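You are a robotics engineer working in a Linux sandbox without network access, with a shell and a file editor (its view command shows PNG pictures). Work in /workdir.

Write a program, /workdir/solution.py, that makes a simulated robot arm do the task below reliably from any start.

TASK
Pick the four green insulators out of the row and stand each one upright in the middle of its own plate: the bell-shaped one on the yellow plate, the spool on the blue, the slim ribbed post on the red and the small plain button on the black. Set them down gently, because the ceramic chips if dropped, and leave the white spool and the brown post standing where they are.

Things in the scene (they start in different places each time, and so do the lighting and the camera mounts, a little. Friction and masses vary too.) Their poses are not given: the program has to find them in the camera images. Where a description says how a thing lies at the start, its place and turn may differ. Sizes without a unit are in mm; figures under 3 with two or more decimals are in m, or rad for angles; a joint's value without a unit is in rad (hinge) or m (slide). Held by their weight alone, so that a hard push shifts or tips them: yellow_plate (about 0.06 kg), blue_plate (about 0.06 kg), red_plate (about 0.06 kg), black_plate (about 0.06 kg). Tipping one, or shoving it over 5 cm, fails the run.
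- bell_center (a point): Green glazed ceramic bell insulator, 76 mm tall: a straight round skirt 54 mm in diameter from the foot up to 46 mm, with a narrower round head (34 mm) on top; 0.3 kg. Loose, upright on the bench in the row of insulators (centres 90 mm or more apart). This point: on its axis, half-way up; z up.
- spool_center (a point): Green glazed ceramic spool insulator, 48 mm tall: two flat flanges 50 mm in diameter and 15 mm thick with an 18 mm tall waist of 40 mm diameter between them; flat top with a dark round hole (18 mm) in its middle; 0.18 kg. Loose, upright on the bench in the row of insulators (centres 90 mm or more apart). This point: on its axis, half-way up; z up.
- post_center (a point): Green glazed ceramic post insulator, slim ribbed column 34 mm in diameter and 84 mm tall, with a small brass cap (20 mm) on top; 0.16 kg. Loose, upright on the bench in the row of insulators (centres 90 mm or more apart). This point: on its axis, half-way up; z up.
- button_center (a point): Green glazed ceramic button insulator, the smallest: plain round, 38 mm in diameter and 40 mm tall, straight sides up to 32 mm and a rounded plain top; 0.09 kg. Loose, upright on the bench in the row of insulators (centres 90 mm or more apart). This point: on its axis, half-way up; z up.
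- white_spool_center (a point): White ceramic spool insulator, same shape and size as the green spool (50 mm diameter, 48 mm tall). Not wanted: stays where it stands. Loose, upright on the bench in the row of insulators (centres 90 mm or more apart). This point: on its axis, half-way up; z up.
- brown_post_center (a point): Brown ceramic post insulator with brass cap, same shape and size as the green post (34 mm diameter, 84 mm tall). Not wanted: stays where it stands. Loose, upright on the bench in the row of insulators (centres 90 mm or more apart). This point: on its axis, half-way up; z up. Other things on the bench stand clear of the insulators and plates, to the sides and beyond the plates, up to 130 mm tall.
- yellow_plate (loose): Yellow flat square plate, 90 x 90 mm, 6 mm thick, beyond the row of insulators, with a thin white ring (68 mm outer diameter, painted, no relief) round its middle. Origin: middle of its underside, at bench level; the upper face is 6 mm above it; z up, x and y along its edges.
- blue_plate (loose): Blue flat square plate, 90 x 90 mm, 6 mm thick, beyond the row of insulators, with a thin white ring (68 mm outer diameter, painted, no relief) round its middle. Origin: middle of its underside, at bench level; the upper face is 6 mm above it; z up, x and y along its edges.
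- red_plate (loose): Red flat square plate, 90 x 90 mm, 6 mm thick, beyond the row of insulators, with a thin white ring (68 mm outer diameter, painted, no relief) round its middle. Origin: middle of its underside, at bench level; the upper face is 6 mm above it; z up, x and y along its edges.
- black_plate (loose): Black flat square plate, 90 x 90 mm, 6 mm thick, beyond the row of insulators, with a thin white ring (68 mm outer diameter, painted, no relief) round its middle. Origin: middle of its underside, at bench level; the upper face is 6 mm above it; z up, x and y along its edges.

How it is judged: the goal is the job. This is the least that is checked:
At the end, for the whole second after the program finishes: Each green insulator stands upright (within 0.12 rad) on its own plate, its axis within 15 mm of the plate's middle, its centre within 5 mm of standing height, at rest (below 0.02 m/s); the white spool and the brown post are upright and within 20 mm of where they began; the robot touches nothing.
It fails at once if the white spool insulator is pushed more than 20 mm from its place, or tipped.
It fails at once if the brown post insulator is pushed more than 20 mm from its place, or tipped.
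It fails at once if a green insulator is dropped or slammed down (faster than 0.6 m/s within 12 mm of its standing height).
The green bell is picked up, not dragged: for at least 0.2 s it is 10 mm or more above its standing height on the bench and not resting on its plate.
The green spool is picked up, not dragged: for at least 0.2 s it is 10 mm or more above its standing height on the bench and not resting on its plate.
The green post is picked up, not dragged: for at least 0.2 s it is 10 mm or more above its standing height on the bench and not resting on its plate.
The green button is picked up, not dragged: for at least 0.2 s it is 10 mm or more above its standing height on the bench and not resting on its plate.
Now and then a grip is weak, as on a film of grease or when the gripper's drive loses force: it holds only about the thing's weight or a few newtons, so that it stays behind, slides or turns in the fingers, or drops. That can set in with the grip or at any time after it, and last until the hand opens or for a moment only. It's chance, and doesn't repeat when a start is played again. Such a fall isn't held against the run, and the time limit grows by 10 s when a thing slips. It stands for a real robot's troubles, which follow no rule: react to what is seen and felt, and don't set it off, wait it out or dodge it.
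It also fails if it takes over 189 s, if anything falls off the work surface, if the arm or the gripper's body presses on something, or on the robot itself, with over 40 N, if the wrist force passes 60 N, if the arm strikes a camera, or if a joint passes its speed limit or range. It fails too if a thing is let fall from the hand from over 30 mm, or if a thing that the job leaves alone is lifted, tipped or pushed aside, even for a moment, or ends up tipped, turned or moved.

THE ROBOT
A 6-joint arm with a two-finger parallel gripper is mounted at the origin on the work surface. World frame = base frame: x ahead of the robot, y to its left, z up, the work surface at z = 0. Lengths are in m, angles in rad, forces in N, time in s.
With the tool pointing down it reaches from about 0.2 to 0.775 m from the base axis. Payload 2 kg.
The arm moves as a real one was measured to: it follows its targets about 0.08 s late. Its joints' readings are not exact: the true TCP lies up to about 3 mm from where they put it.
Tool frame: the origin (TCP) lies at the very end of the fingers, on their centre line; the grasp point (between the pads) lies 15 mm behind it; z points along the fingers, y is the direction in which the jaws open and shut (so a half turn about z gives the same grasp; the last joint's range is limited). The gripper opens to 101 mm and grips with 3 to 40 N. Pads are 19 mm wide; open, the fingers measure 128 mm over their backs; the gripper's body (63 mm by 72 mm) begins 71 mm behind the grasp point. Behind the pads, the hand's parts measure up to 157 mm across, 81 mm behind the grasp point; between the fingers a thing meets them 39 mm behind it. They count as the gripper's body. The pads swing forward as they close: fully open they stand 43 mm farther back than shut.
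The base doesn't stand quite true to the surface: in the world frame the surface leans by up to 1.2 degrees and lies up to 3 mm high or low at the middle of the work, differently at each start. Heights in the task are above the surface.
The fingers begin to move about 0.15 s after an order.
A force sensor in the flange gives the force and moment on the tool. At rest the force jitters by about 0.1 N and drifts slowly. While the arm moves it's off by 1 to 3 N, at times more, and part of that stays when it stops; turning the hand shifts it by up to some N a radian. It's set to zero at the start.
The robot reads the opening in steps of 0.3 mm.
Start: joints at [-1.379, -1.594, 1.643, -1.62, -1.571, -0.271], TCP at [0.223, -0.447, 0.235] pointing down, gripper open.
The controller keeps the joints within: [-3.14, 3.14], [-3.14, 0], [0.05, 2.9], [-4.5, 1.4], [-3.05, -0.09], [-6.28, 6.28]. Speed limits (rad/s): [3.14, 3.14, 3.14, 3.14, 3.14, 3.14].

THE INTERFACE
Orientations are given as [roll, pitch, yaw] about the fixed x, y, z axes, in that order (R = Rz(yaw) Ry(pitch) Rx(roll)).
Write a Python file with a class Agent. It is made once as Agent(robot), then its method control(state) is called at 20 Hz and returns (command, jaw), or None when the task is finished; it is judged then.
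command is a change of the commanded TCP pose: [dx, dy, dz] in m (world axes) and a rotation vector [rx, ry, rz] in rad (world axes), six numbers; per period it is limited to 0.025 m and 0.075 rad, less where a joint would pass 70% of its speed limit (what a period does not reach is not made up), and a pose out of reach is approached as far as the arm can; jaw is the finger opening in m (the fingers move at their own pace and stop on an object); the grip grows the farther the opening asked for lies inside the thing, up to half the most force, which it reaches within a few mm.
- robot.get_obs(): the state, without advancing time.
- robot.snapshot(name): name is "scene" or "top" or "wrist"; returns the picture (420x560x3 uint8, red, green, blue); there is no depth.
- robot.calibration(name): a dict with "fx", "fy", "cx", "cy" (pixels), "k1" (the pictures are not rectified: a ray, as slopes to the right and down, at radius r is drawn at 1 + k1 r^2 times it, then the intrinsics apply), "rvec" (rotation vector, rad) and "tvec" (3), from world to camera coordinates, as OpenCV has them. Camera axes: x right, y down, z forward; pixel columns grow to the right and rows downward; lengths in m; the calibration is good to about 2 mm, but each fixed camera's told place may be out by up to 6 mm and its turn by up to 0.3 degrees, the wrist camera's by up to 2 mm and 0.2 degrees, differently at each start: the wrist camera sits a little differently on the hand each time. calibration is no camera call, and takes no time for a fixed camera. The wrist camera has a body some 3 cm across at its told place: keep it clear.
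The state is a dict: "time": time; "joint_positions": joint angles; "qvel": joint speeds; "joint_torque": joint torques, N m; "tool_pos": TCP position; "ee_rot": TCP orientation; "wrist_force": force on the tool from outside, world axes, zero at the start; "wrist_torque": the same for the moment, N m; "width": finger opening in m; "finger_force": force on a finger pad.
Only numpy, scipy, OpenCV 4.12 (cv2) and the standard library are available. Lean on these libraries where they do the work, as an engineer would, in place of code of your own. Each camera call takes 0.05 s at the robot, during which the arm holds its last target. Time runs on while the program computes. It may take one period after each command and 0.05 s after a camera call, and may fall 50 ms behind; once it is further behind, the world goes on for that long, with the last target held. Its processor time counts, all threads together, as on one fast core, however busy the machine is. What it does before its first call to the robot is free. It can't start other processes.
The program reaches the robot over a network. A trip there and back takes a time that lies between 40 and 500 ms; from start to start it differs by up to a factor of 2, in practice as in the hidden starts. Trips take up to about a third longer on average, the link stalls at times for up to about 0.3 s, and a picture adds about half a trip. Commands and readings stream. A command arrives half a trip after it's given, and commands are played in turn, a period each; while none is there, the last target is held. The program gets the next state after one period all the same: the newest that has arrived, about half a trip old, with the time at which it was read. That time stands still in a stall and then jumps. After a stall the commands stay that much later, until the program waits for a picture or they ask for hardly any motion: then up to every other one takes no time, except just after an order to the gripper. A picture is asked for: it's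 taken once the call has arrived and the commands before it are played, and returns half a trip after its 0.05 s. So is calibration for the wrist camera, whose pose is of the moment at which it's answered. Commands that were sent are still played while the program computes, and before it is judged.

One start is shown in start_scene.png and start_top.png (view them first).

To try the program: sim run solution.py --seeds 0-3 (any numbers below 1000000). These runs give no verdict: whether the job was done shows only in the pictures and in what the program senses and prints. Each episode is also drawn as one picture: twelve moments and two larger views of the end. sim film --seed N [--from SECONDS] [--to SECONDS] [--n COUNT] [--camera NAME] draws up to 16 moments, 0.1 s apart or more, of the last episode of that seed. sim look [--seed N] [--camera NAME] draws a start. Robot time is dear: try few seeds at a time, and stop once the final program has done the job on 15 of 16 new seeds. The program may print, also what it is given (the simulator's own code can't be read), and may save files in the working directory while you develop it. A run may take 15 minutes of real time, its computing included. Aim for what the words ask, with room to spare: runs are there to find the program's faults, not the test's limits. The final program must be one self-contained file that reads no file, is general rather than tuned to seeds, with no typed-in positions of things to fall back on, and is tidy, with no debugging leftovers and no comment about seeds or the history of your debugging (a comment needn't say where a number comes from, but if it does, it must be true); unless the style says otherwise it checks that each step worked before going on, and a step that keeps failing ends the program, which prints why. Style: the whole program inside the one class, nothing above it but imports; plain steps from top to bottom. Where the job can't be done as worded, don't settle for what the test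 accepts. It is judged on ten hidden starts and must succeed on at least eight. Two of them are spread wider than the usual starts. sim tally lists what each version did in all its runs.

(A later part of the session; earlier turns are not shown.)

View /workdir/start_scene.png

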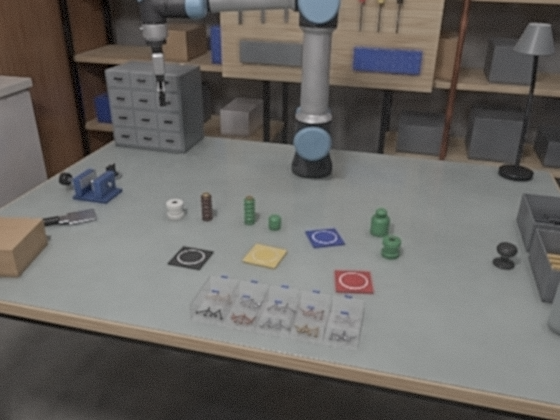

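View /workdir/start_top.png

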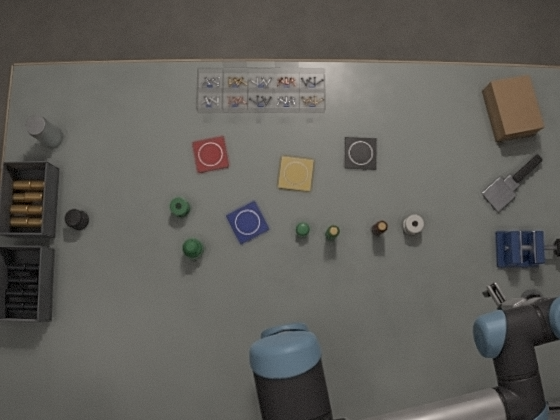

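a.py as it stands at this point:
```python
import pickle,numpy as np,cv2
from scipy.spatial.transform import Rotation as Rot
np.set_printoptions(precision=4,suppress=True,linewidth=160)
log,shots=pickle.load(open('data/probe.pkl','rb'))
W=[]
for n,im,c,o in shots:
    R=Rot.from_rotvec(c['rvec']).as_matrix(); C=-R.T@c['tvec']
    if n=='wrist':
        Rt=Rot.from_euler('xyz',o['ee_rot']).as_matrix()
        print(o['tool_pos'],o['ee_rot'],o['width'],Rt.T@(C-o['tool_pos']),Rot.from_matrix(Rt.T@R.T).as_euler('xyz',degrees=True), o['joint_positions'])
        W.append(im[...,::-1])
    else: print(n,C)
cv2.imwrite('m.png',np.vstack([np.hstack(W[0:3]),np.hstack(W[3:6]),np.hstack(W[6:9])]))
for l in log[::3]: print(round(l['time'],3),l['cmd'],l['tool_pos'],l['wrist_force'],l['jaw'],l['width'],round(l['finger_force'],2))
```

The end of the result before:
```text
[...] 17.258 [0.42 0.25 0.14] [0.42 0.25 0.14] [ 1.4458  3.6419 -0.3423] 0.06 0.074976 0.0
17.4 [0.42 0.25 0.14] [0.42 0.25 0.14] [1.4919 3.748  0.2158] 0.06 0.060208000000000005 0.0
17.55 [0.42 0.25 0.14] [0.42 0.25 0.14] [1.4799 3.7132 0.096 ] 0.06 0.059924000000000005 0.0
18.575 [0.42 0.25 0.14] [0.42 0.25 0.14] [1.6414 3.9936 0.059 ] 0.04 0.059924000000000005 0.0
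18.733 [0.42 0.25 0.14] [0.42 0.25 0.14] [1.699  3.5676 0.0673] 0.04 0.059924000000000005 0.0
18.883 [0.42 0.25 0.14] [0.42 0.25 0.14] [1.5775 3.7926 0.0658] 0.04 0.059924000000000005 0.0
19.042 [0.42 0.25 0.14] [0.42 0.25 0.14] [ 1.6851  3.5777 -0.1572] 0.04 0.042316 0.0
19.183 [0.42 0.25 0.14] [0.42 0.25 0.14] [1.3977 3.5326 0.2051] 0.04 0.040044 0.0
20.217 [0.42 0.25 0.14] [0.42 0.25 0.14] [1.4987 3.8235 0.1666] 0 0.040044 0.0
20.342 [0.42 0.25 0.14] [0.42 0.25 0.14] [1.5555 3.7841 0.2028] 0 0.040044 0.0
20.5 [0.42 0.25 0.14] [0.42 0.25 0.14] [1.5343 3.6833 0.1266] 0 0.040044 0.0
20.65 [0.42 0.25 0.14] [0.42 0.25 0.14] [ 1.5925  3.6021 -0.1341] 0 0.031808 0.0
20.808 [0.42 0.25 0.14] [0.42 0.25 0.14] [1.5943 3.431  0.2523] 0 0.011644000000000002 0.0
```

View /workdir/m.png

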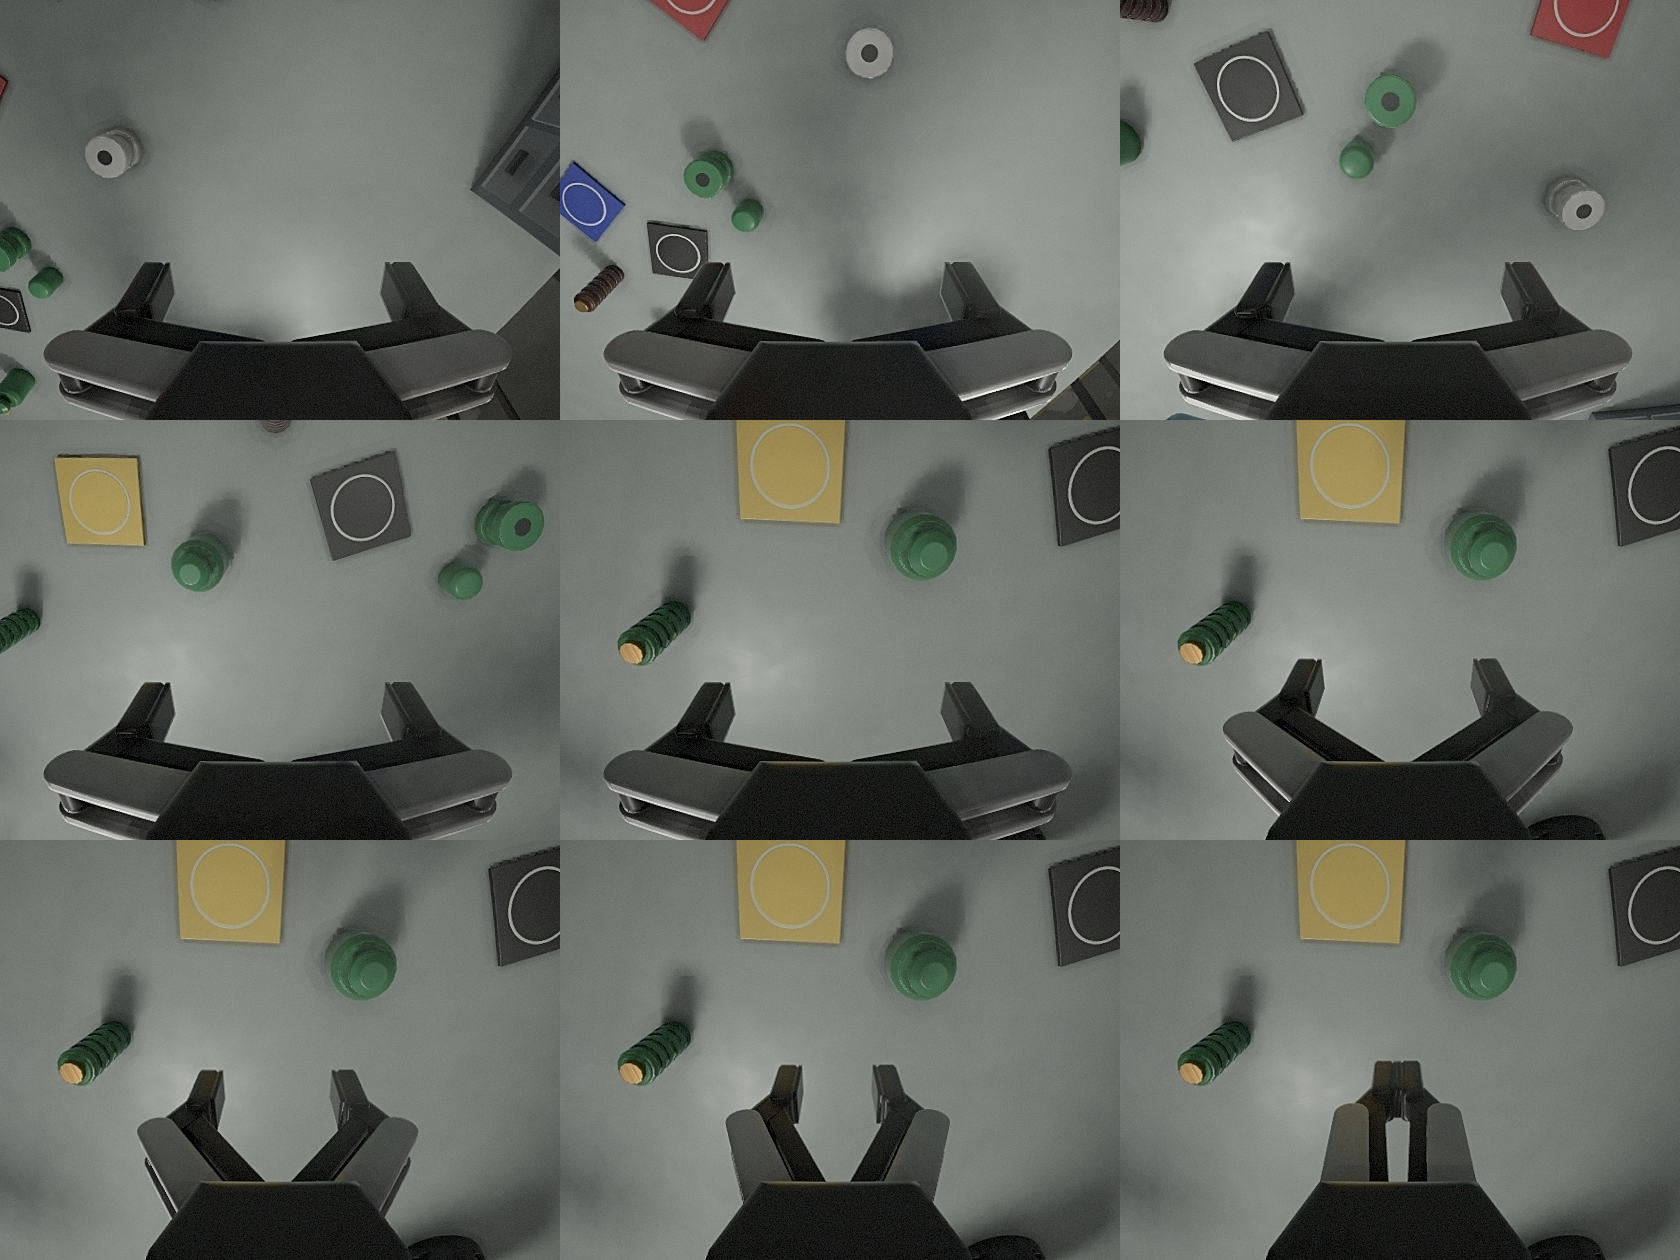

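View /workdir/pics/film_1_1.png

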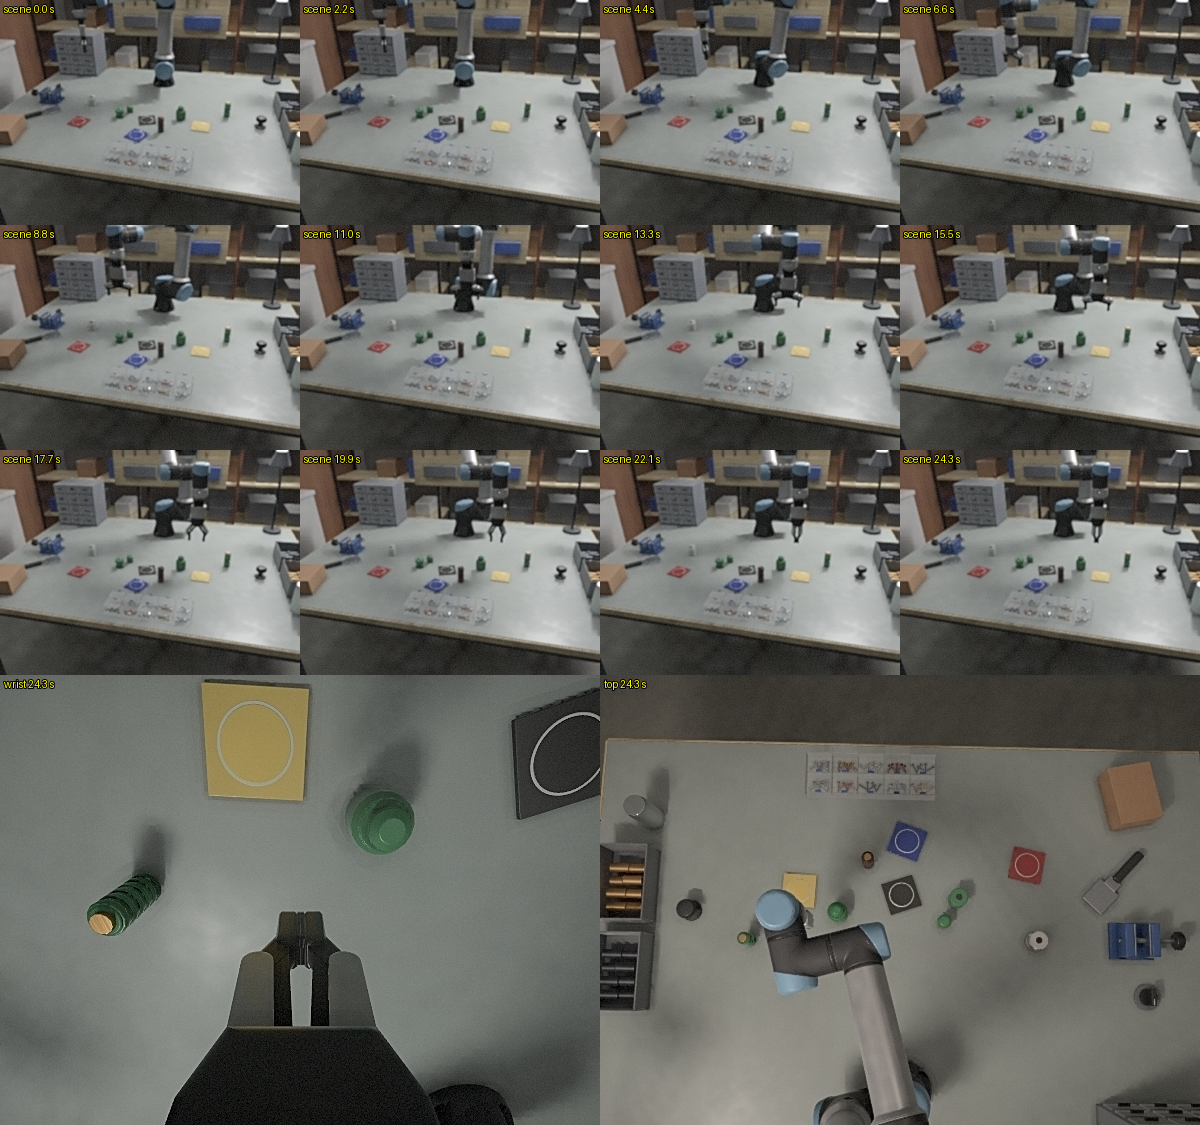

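```bash
cd /workdir; cat > a.py <<'E'
import pickle,numpy as np,cv2
log,shots=pickle.load(open('data/probe.pkl','rb'))
def crop(i,x,y,r): return cv2.resize(shots[i][1][y-r:y+r,x-r:x+r,::-1],(400,400),interpolation=cv2.INTER_CUBIC)
a=[crop(6,362,125,50),crop(6,95,210,50),crop(5,505,110,50),crop(5,460,160,35)]
b=[crop(2,30,385,30),crop(3,40,290,35),crop(3,165,195,50),crop(5,100,80,55)]
cv2.imwrite('m.png',np.vstack([np.hstack(a),np.hstack(b),cv2.resize(shots[0][1][120:280,90:490,::-1],None,fx=4,fy=4,interpolation=cv2.INTER_CUBIC),cv2.resize(shots[1][1][170:290,100:500,::-1],None,fx=4,fy=4,interpolation=cv2.INTER_CUBIC)]))
E
python3 a.py
```

View /workdir/m.png

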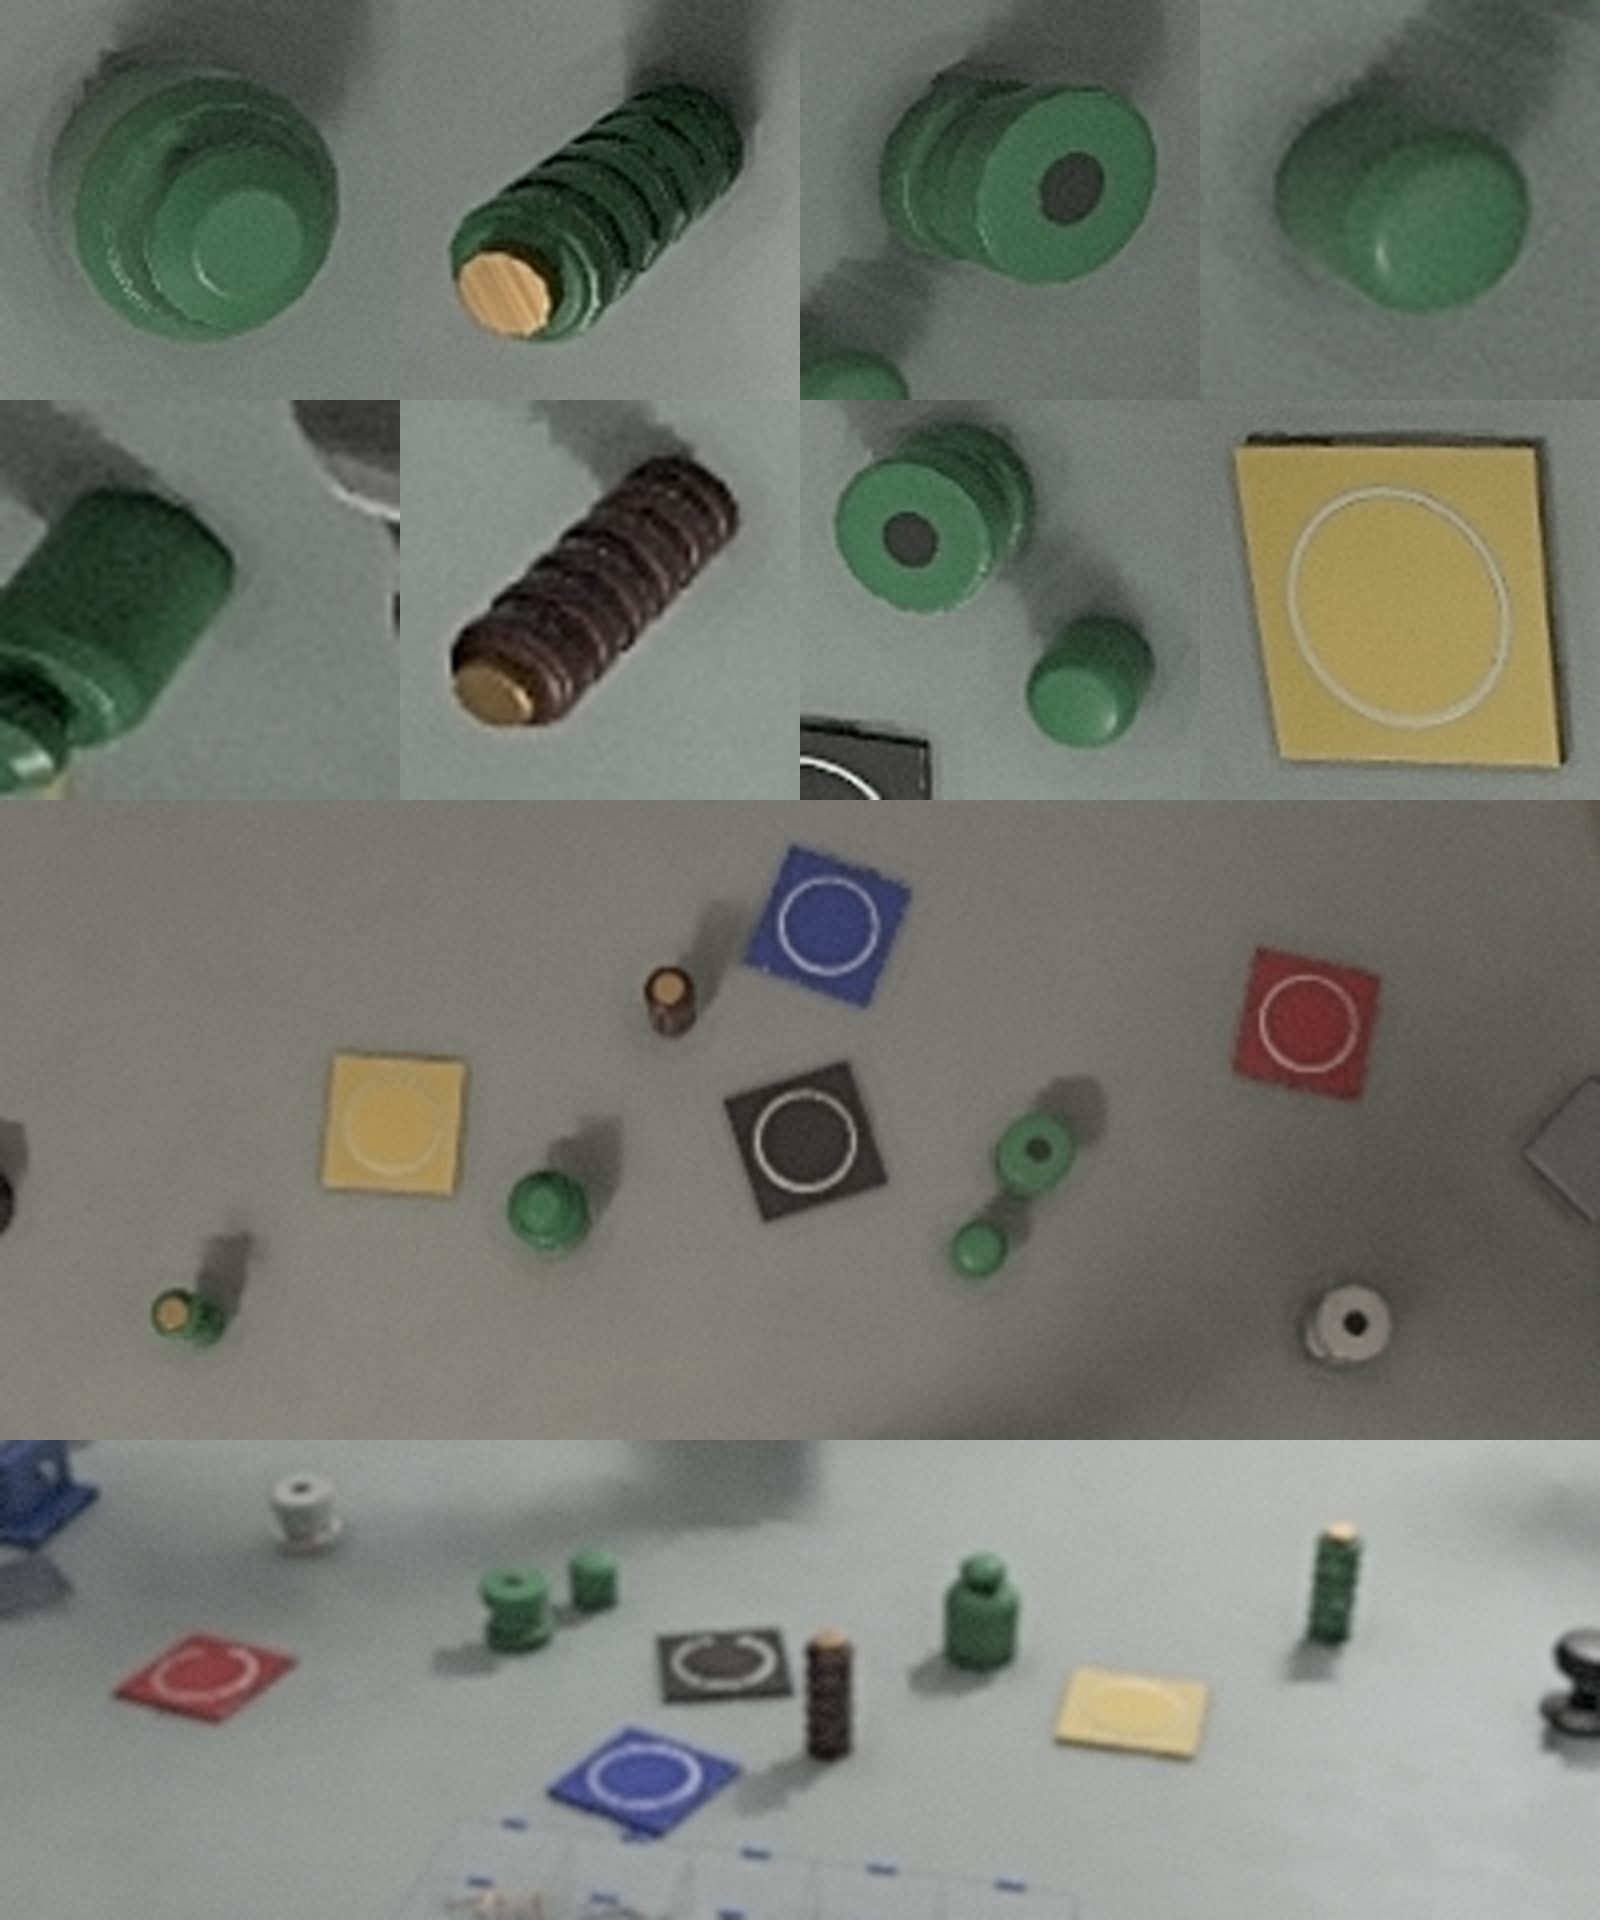

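```bash
cd /workdir; for s in $(seq 10 33); do f=$(sim look --seed $s --camera top | awk '{print $2}'); cp $f data/top_$s.png; done; for i in 1 2 3 4 5 6; do cp pics/look_$i.png data/top_$i.png; done; cp start_top.png data/top_0.png; sim tally; python3 -c "
import cv2,numpy as np
im=[cv2.imread(f'data/top_{i}.png')[70:330,40:540] for i in range(10,34)]
cv2.imwrite('m.png',np.vstack([np.hstack(im[i:i+4]) for i in range(0,24,4)]))"
```

View /workdir/m.png

```text
version 1, probe.py: 1 runs, on seeds 1; peak wrist force 0 N, highest fall 0 mm, largest shift of a thing to be left alone 0 mm
The program as it stands hasn't run.
```

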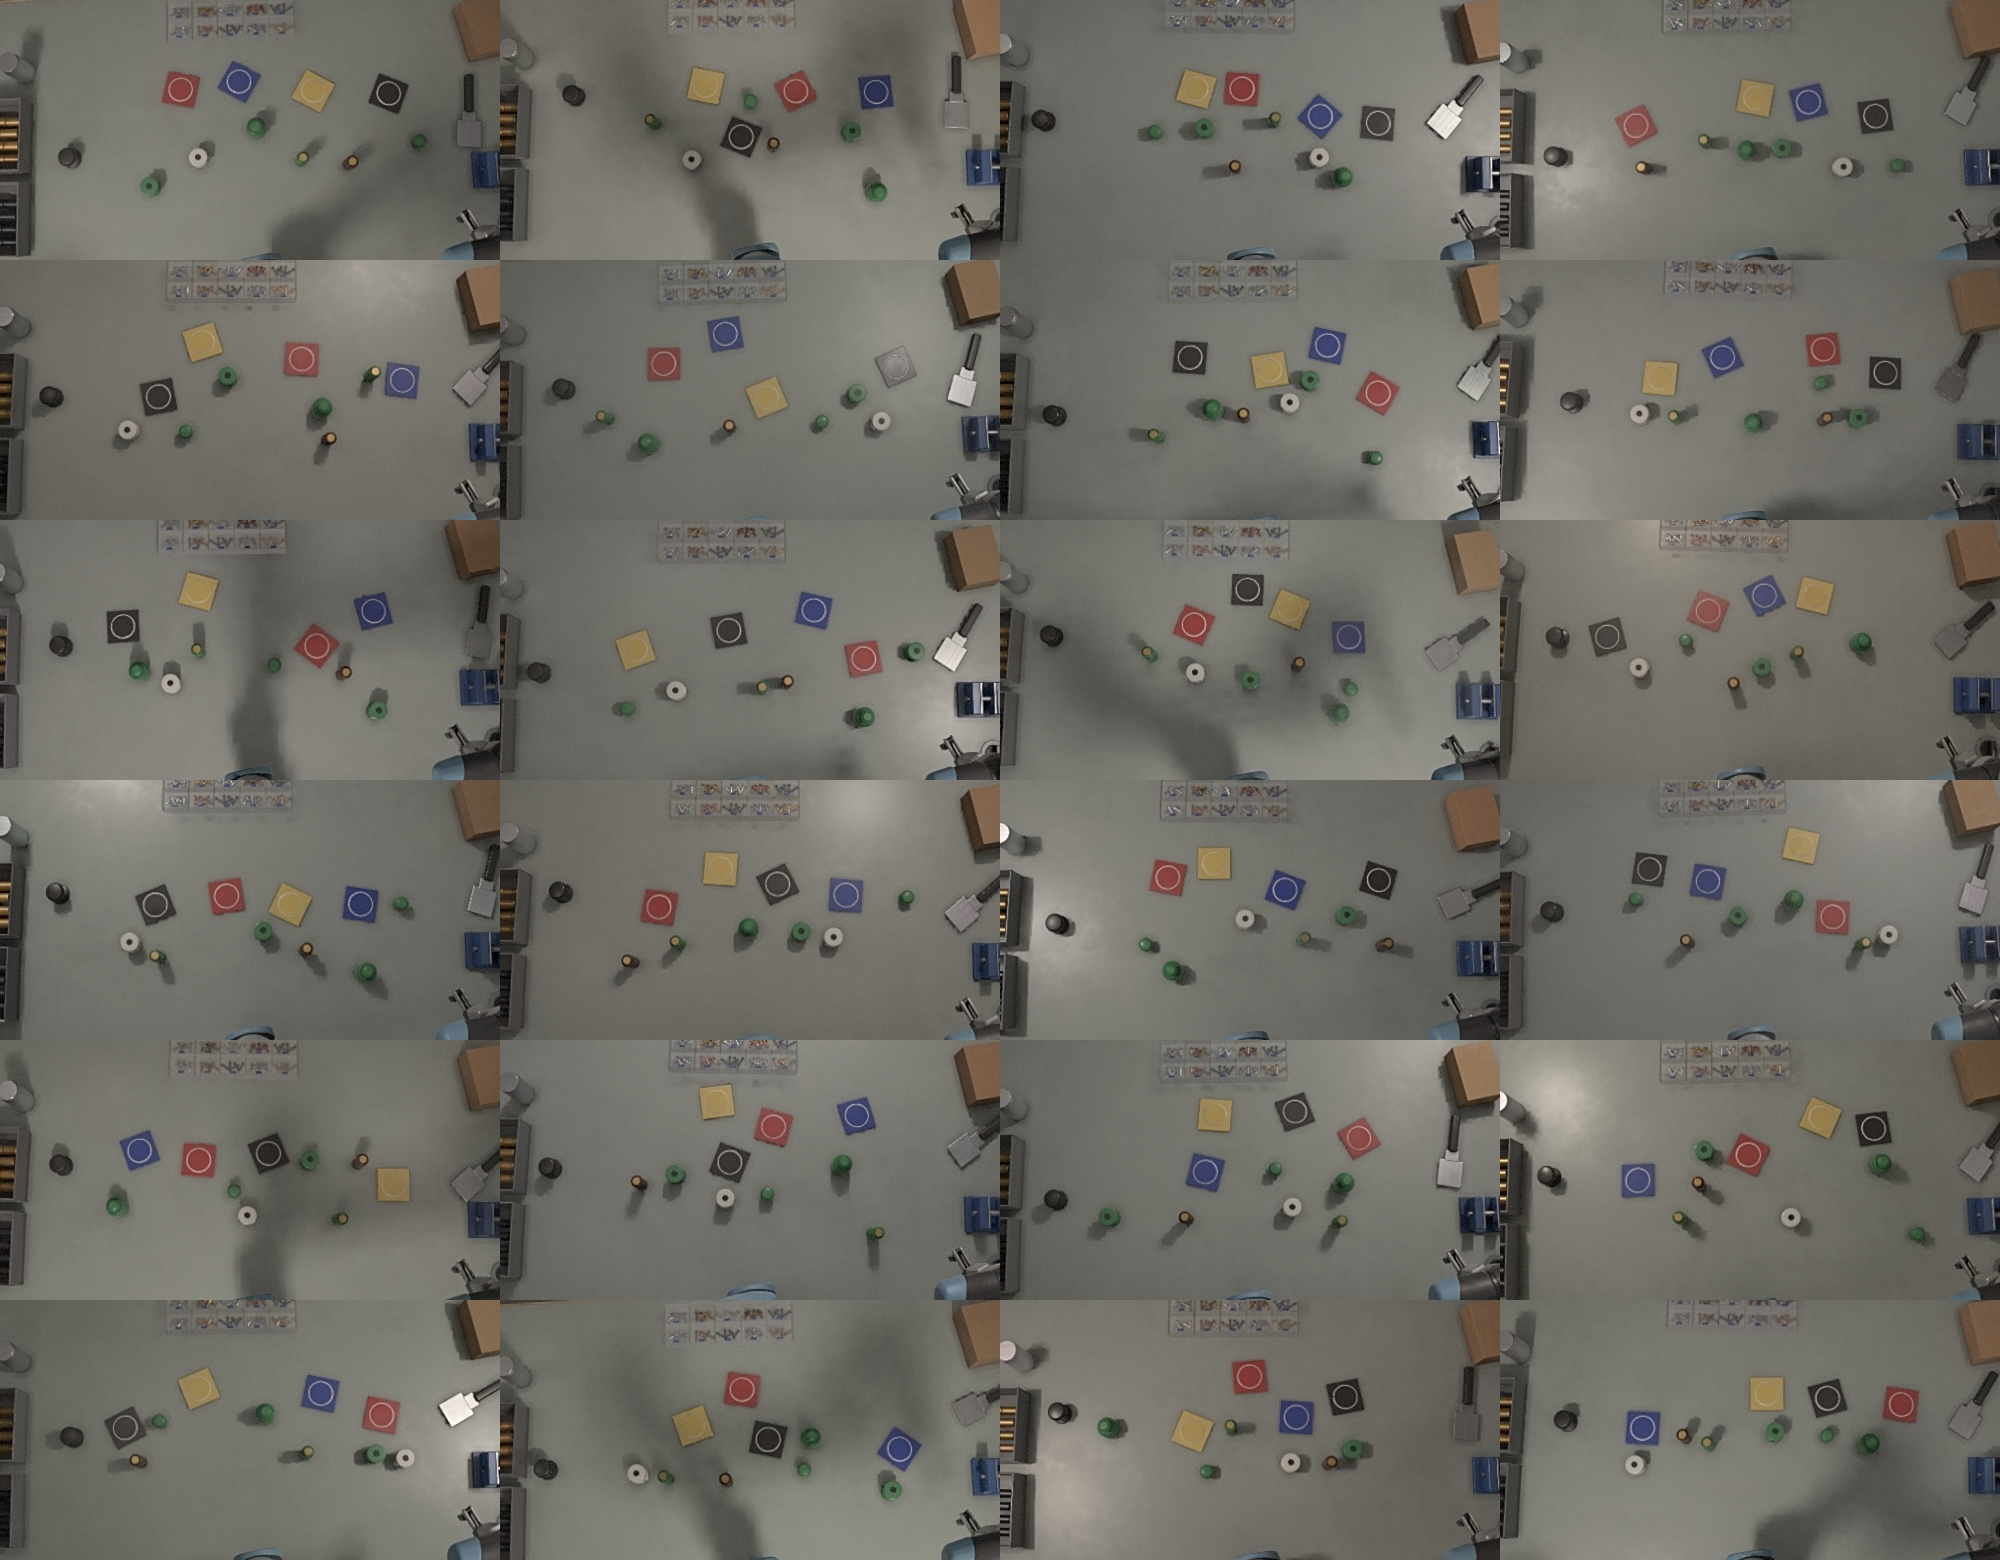

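```bash
cd /workdir; cat > b.py <<'E'
import pickle,numpy as np,cv2,glob
from scipy.spatial.transform import Rotation as Rot
from scipy import ndimage
np.set_printoptions(precision=2,suppress=True,linewidth=200)
log,shots=pickle.load(open('data/probe.pkl','rb'))
c=shots[0][2]
K=np.array([[c['fx'],0,c['cx']],[0,c['fy'],c['cy']],[0,0,1]]);P=K@np.c_[Rot.from_rotvec(c['rvec']).as_matrix(),c['tvec']]
M={'ring':(.006,.031,.034,.042),'hole':(.048,.009,.03,.021),'cap':(.084,-1,.010,.016)}
st=.002
X,Y=np.meshgrid(np.arange(.2,.85,st),np.arange(-.7,.7,st),indexing='ij')
for f in sorted(glob.glob('data/top_*.png')):
    im=cv2.undistort(cv2.imread(f)[...,::-1].copy(),K,np.array([c['k1'],0,0,0])).astype(np.float32)
    s=f[9:-4]
    for k,(h,a,b,m) in M.items():
        q=np.stack([X,Y,X*0+h,X*0+1],-1)@P.T; uv=(q[...,:2]/q[...,2:]).astype(np.float32)
        pl=cv2.remap(im,uv,None,cv2.INTER_LINEAR)
        ch={'ring':pl.min(2),'hole':pl[...,1],'cap':pl[...,0]}[k]
        n=int(m/st); r=np.hypot(*np.mgrid[-n:n+1,-n:n+1])*st
        t=(np.clip((r-a)/st+.5,0,1)*np.clip((b-r)/st+.5,0,1)).astype(np.float32); t=cv2.GaussianBlur(t,(0,0),.8)
        sc=np.pad(np.nan_to_num(cv2.matchTemplate(np.ascontiguousarray(ch),t,cv2.TM_CCOEFF_NORMED,mask=(r<=m).astype(np.float32)),posinf=0,neginf=0),n)
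        sc[np.hypot(X,Y)>.8]=0
        pk=np.argwhere((sc==ndimage.maximum_filter(sc,25))&(sc>.2)); pk=pk[np.argsort(-sc[tuple(pk.T)])][:6 if k=='ring' else 5]
        s+=f' | {k} '+' '.join(f'{sc[i,j]:.2f}'+('' if k=='ring' else '(%d,%d)'%(lambda p:(abs(np.sum(p[...,1 if k=="hole" else 0]*(t-t[r<=m].mean())*(r<=m))/np.sum((t-t[r<=m].mean())**2*(r<=m))),(p[...,0]-p[...,2])[r<.008].mean()))(pl[i-n:i+n+1,j-n:j+n+1])) for i,j in pk)
    print(s)
    g=(im[...,1]-np.maximum(im[...,0],im[...,2]))/(im[...,1]+20)
    n,l,stt,_=cv2.connectedComponentsWithStats((cv2.GaussianBlur(g,(0,0),.7)>.13).astype(np.uint8))
    print('     green',sorted(stt[1:,4].tolist())[::-1][:7])
E
python3 b.py
```

```text
0 | ring 0.94 0.90 0.89 0.62 0.35 0.33 | hole 0.97(101,10) 0.96(38,0) 0.87(10,7) 0.83(67,4) 0.80(9,6) | cap 0.94(85,54) 0.91(81,54) 0.68(17,7) 0.67(11,-3) 0.67(4,4)
     green [317, 292, 143, 17]
1 | ring 0.92 0.92 0.91 0.65 0.35 0.34 | hole 0.97(80,9) 0.96(41,2) 0.83(60,6) 0.64(11,5) 0.62(1,9) | cap 0.93(71,54) 0.83(49,50) 0.72(12,-3) 0.71(11,6) 0.70(52,6)
     green [319, 290, 155, 81]
10 | ring 0.94 0.92 0.91 0.71 0.36 0.30 | hole 0.95(41,2) 0.95(99,12) 0.74(50,6) 0.68(18,1) 0.66(16,4) | cap 0.96(76,54) 0.96(73,53) 0.73(12,11) 0.73(12,-2) 0.72(41,8)
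     green [291, 259, 157, 21]
11 | ring 0.95 0.94 0.94 0.69 0.35 0.33 | hole 0.96(82,10) 0.95(35,2) 0.79(69,8) 0.69(45,3) 0.66(3,10) | cap 0.92(62,47) 0.81(36,36) 0.73(2,11) 0.73(2,8) 0.71(2,9)
     green [308, 267, 142, 49]
12 | ring 0.95 0.94 0.89 0.71 0.34 0.32 | hole 0.98(104,10) 0.97(43,1) 0.82(93,4) 0.68(70,2) 0.61(1,8) | cap 0.93(78,54) 0.87(57,48) 0.85(3,9) 0.85(18,5) 0.80(2,10)
     green [300, 290, 164, 39]
13 | ring 0.95 0.92 0.90 0.77 0.32 0.31 | hole 0.97(87,10) 0.96(36,2) 0.78(48,6) 0.69(5,12) 0.67(13,3) | cap 0.96(111,69) 0.93(42,10) 0.92(78,53) 0.87(14,-1) 0.80(8,12)
     green [272, 249, 154]
14 | ring 0.95 0.92 0.90 0.69 0.33 0.30 | hole 0.98(97,12) 0.97(44,2) 0.82(72,6) 0.75(16,9) 0.64(38,7) | cap 0.94(92,62) 0.93(117,70) 0.88(17,6) 0.80(2,12) 0.72(13,-1)
     green [293, 273, 146, 51]
15 | ring 0.93 0.93 0.70 0.37 0.37 0.36 | hole 0.99(83,10) 0.87(30,3) 0.72(61,4) 0.72(16,-4) 0.68(17,-10) | cap 0.96(87,54) 0.89(48,41) 0.81(11,4) 0.78(16,-1) 0.72(12,9)
     green [294, 138, 118, 63]
16 | ring 0.95 0.92 0.92 0.77 0.35 0.31 | hole 0.97(111,10) 0.97(47,1) 0.78(109,5) 0.68(21,-1) 0.66(2,7) | cap 0.94(98,58) 0.93(56,45) 0.75(17,18) 0.74(14,-4) 0.74(3,8)
     green [327, 290, 154, 63]
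17 | ring 0.94 0.92 0.91 0.56 0.32 0.31 | hole 0.98(92,13) 0.95(34,2) 0.73(44,5) 0.68(35,2) 0.62(13,5) | cap 0.96(61,47) 0.93(76,56) 0.78(13,-2) 0.75(31,9) 0.70(2,11)
     green [279, 266, 121]
18 | ring 0.93 0.92 0.91 0.62 0.35 0.35 | hole 0.97(47,1) 0.96(112,11) 0.76(55,5) 0.62(37,2) 0.60(47,21) | cap 0.95(69,52) 0.91(71,55) 0.79(3,8) 0.78(19,-3) 0.71(28,6)
     green [319, 304, 139, 38]
19 | ring 0.93 0.92 0.91 0.69 0.36 0.34 | hole 0.96(93,10) 0.90(45,3) 0.76(102,6) 0.70(91,2) 0.70(22,2) | cap 0.96(74,51) 0.94(101,61) 0.92(35,0) 0.73(13,15) 0.69(3,10)
     green [307, 224, 141]
2 | ring 0.94 0.93 0.91 0.71 0.38 0.32 | hole 0.97(40,2) 0.97(96,15) 0.86(55,7) 0.57(48,5) 0.57(32,65) | cap 0.94(101,66) 0.85(64,54) 0.77(4,15) 0.77(47,13) 0.75(12,-1)
     green [324, 302, 170, 30]
20 | ring 0.90 0.89 0.87 0.63 0.40 0.36 | hole 0.96(108,10) 0.95(42,0) 0.68(51,2) 0.68(76,5) 0.65(26,4) | cap 0.96(60,45) 0.90(48,45) 0.73(15,10) 0.66(2,7) 0.64(59,1)
     green [269, 215, 111, 63]
21 | ring 0.93 0.93 0.88 0.48 0.36 0.33 | hole 0.98(86,15) 0.96(34,5) 0.81(56,7) 0.71(19,0) 0.65(7,12) | cap 0.92(80,55) 0.87(56,48) 0.72(13,-1) 0.62(2,76) 0.60(1,12)
     green [287, 197, 77, 12]
22 | ring 0.93 0.91 0.91 0.78 0.33 0.33 | hole 0.97(41,0) 0.96(96,10) 0.84(54,4) 0.67(8,6) 0.65(5,6) | cap 0.96(84,56) 0.91(75,56) 0.75(13,-4) 0.65(30,6) 0.65(1,7)
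     green [338, 279, 164, 41]
23 | ring 0.94 0.94 0.90 0.71 0.34 0.34 | hole 0.97(45,2) 0.96(95,12) 0.81(74,5) 0.60(42,5) 0.59(15,-26) | cap 0.92(84,55) 0.91(65,49) 0.83(16,-1) 0.79(22,6) 0.70(3,11)
     green [294, 275, 149, 36]
24 | ring 0.92 0.90 0.89 0.73 0.36 0.35 | hole 0.96(91,11) 0.96(38,0) 0.86(51,4) 0.65(10,7) 0.63(39,2) | cap 0.94(45,9) 0.87(21,-3) 0.87(31,32) 0.86(38,39) 0.77(4,11)
     green [301, 300, 139, 13]
25 | ring 0.91 0.87 0.87 0.42 0.36 0.34 | hole 0.98(87,10) 0.95(34,1) 0.82(56,4) 0.69(9,7) 0.64(6,6) | cap 0.93(75,51) 0.92(73,48) 0.72(14,5) 0.69(14,0) 0.67(11,4)
     green [240, 232, 133]
26 | ring 0.95 0.95 0.92 0.67 0.35 0.34 | hole 0.96(98,11) 0.94(33,2) 0.78(61,6) 0.66(26,-3) 0.66(27,5) | cap 0.95(74,53) 0.93(50,39) 0.73(18,-2) 0.69(21,8) 0.68(11,12)
     green [315, 265, 131]
27 | ring 0.93 0.93 0.90 0.53 0.34 0.34 | hole 0.96(103,9) 0.96(41,1) 0.87(14,6) 0.83(67,3) 0.74(4,7) | cap 0.90(78,54) 0.80(44,41) 0.73(13,5) 0.71(20,-28) 0.69(2,6)
     green [302, 280, 136, 63]
28 | ring 0.91 0.91 0.88 0.47 0.38 0.36 | hole 0.96(103,10) 0.95(33,1) 0.84(73,4) 0.64(7,7) 0.63(36,4) | cap 0.91(68,47) 0.84(14,4) 0.74(29,7) 0.74(44,42) 0.71(17,6)
     green [316, 299, 134, 28]
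29 | ring 0.93 0.93 0.93 0.72 0.34 0.31 | hole 0.97(41,3) 0.97(108,12) 0.86(58,6) 0.64(39,5) 0.63(15,-3) | cap 0.91(86,57) 0.88(68,54) 0.76(14,19) 0.75(57,12) 0.74(12,11)
     green [338, 285, 177, 22]
3 | ring 0.94 0.91 0.91 0.64 0.35 0.35 | hole 0.96(93,10) 0.95(41,2) 0.83(49,5) 0.68(41,2) 0.67(24,0) | cap 0.87(81,56) 0.83(50,42) 0.72(11,-3) 0.70(47,9) 0.70(6,7)
     green [306, 270, 140, 25]
30 | ring 0.92 0.90 0.89 0.69 0.34 0.34 | hole 0.98(103,12) 0.97(48,3) 0.79(85,5) 0.58(32,62) 0.56(37,-42) | cap 0.95(83,53) 0.88(12,5) 0.86(64,49) 0.70(5,13) 0.70(2,11)
     green [296, 282, 149, 15]
31 | ring 0.94 0.94 0.92 0.61 0.37 0.37 | hole 0.96(99,10) 0.96(51,0) 0.78(65,6) 0.69(22,-10) 0.65(25,-33) | cap 0.91(61,46) 0.89(37,39) 0.78(17,-2) 0.67(2,7) 0.66(8,5)
     green [334, 309, 158, 52]
32 | ring 0.96 0.93 0.93 0.45 0.38 0.35 | hole 0.98(108,13) 0.97(42,2) 0.85(51,7) 0.64(18,-3) 0.60(37,20) | cap 0.93(55,47) 0.90(65,50) 0.86(63,12) 0.85(6,16) 0.83(3,15)
     green [307, 305, 133, 28]
33 | ring 0.94 0.93 0.89 0.75 0.36 0.35 | hole 0.98(106,11) 0.97(45,1) 0.70(20,0) 0.69(46,5) 0.63(37,-14) | cap 0.95(69,53) 0.95(84,59) 0.84(14,-1) 0.73(19,6) 0.69(29,8)
     green [329, 295, 154, 32]
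4 | ring 0.92 0.92 0.90 0.71 0.37 0.36 | hole 0.96(89,9) 0.91(30,1) 0.70(17,4) 0.69(78,5) 0.68(27,-7) | cap 0.92(62,45) 0.89(61,54) 0.74(17,-2) 0.67(46,-2) 0.67(12,5)
     green [298, 274, 157, 68]
5 | ring 0.94 0.91 0.89 0.73 0.37 0.33 | hole 0.96(48,1) 0.96(98,11) 0.71(53,6) 0.69(33,2) 0.66(2,8) | cap 0.92(55,45) 0.91(92,64) 0.74(15,-3) 0.70(39,8) 0.69(11,11)
     green [323, 275, 141, 49]
6 | ring 0.94 0.93 0.92 0.63 0.36 0.35 | hole 0.97(82,12) 0.96(40,3) 0.74(55,7) 0.71(22,0) 0.66(17,8) | cap 0.89(39,39) 0.88(41,43) 0.74(9,1) 0.71(6,8) 0.64(6,11)
     green [271, 267, 119, 1]
```

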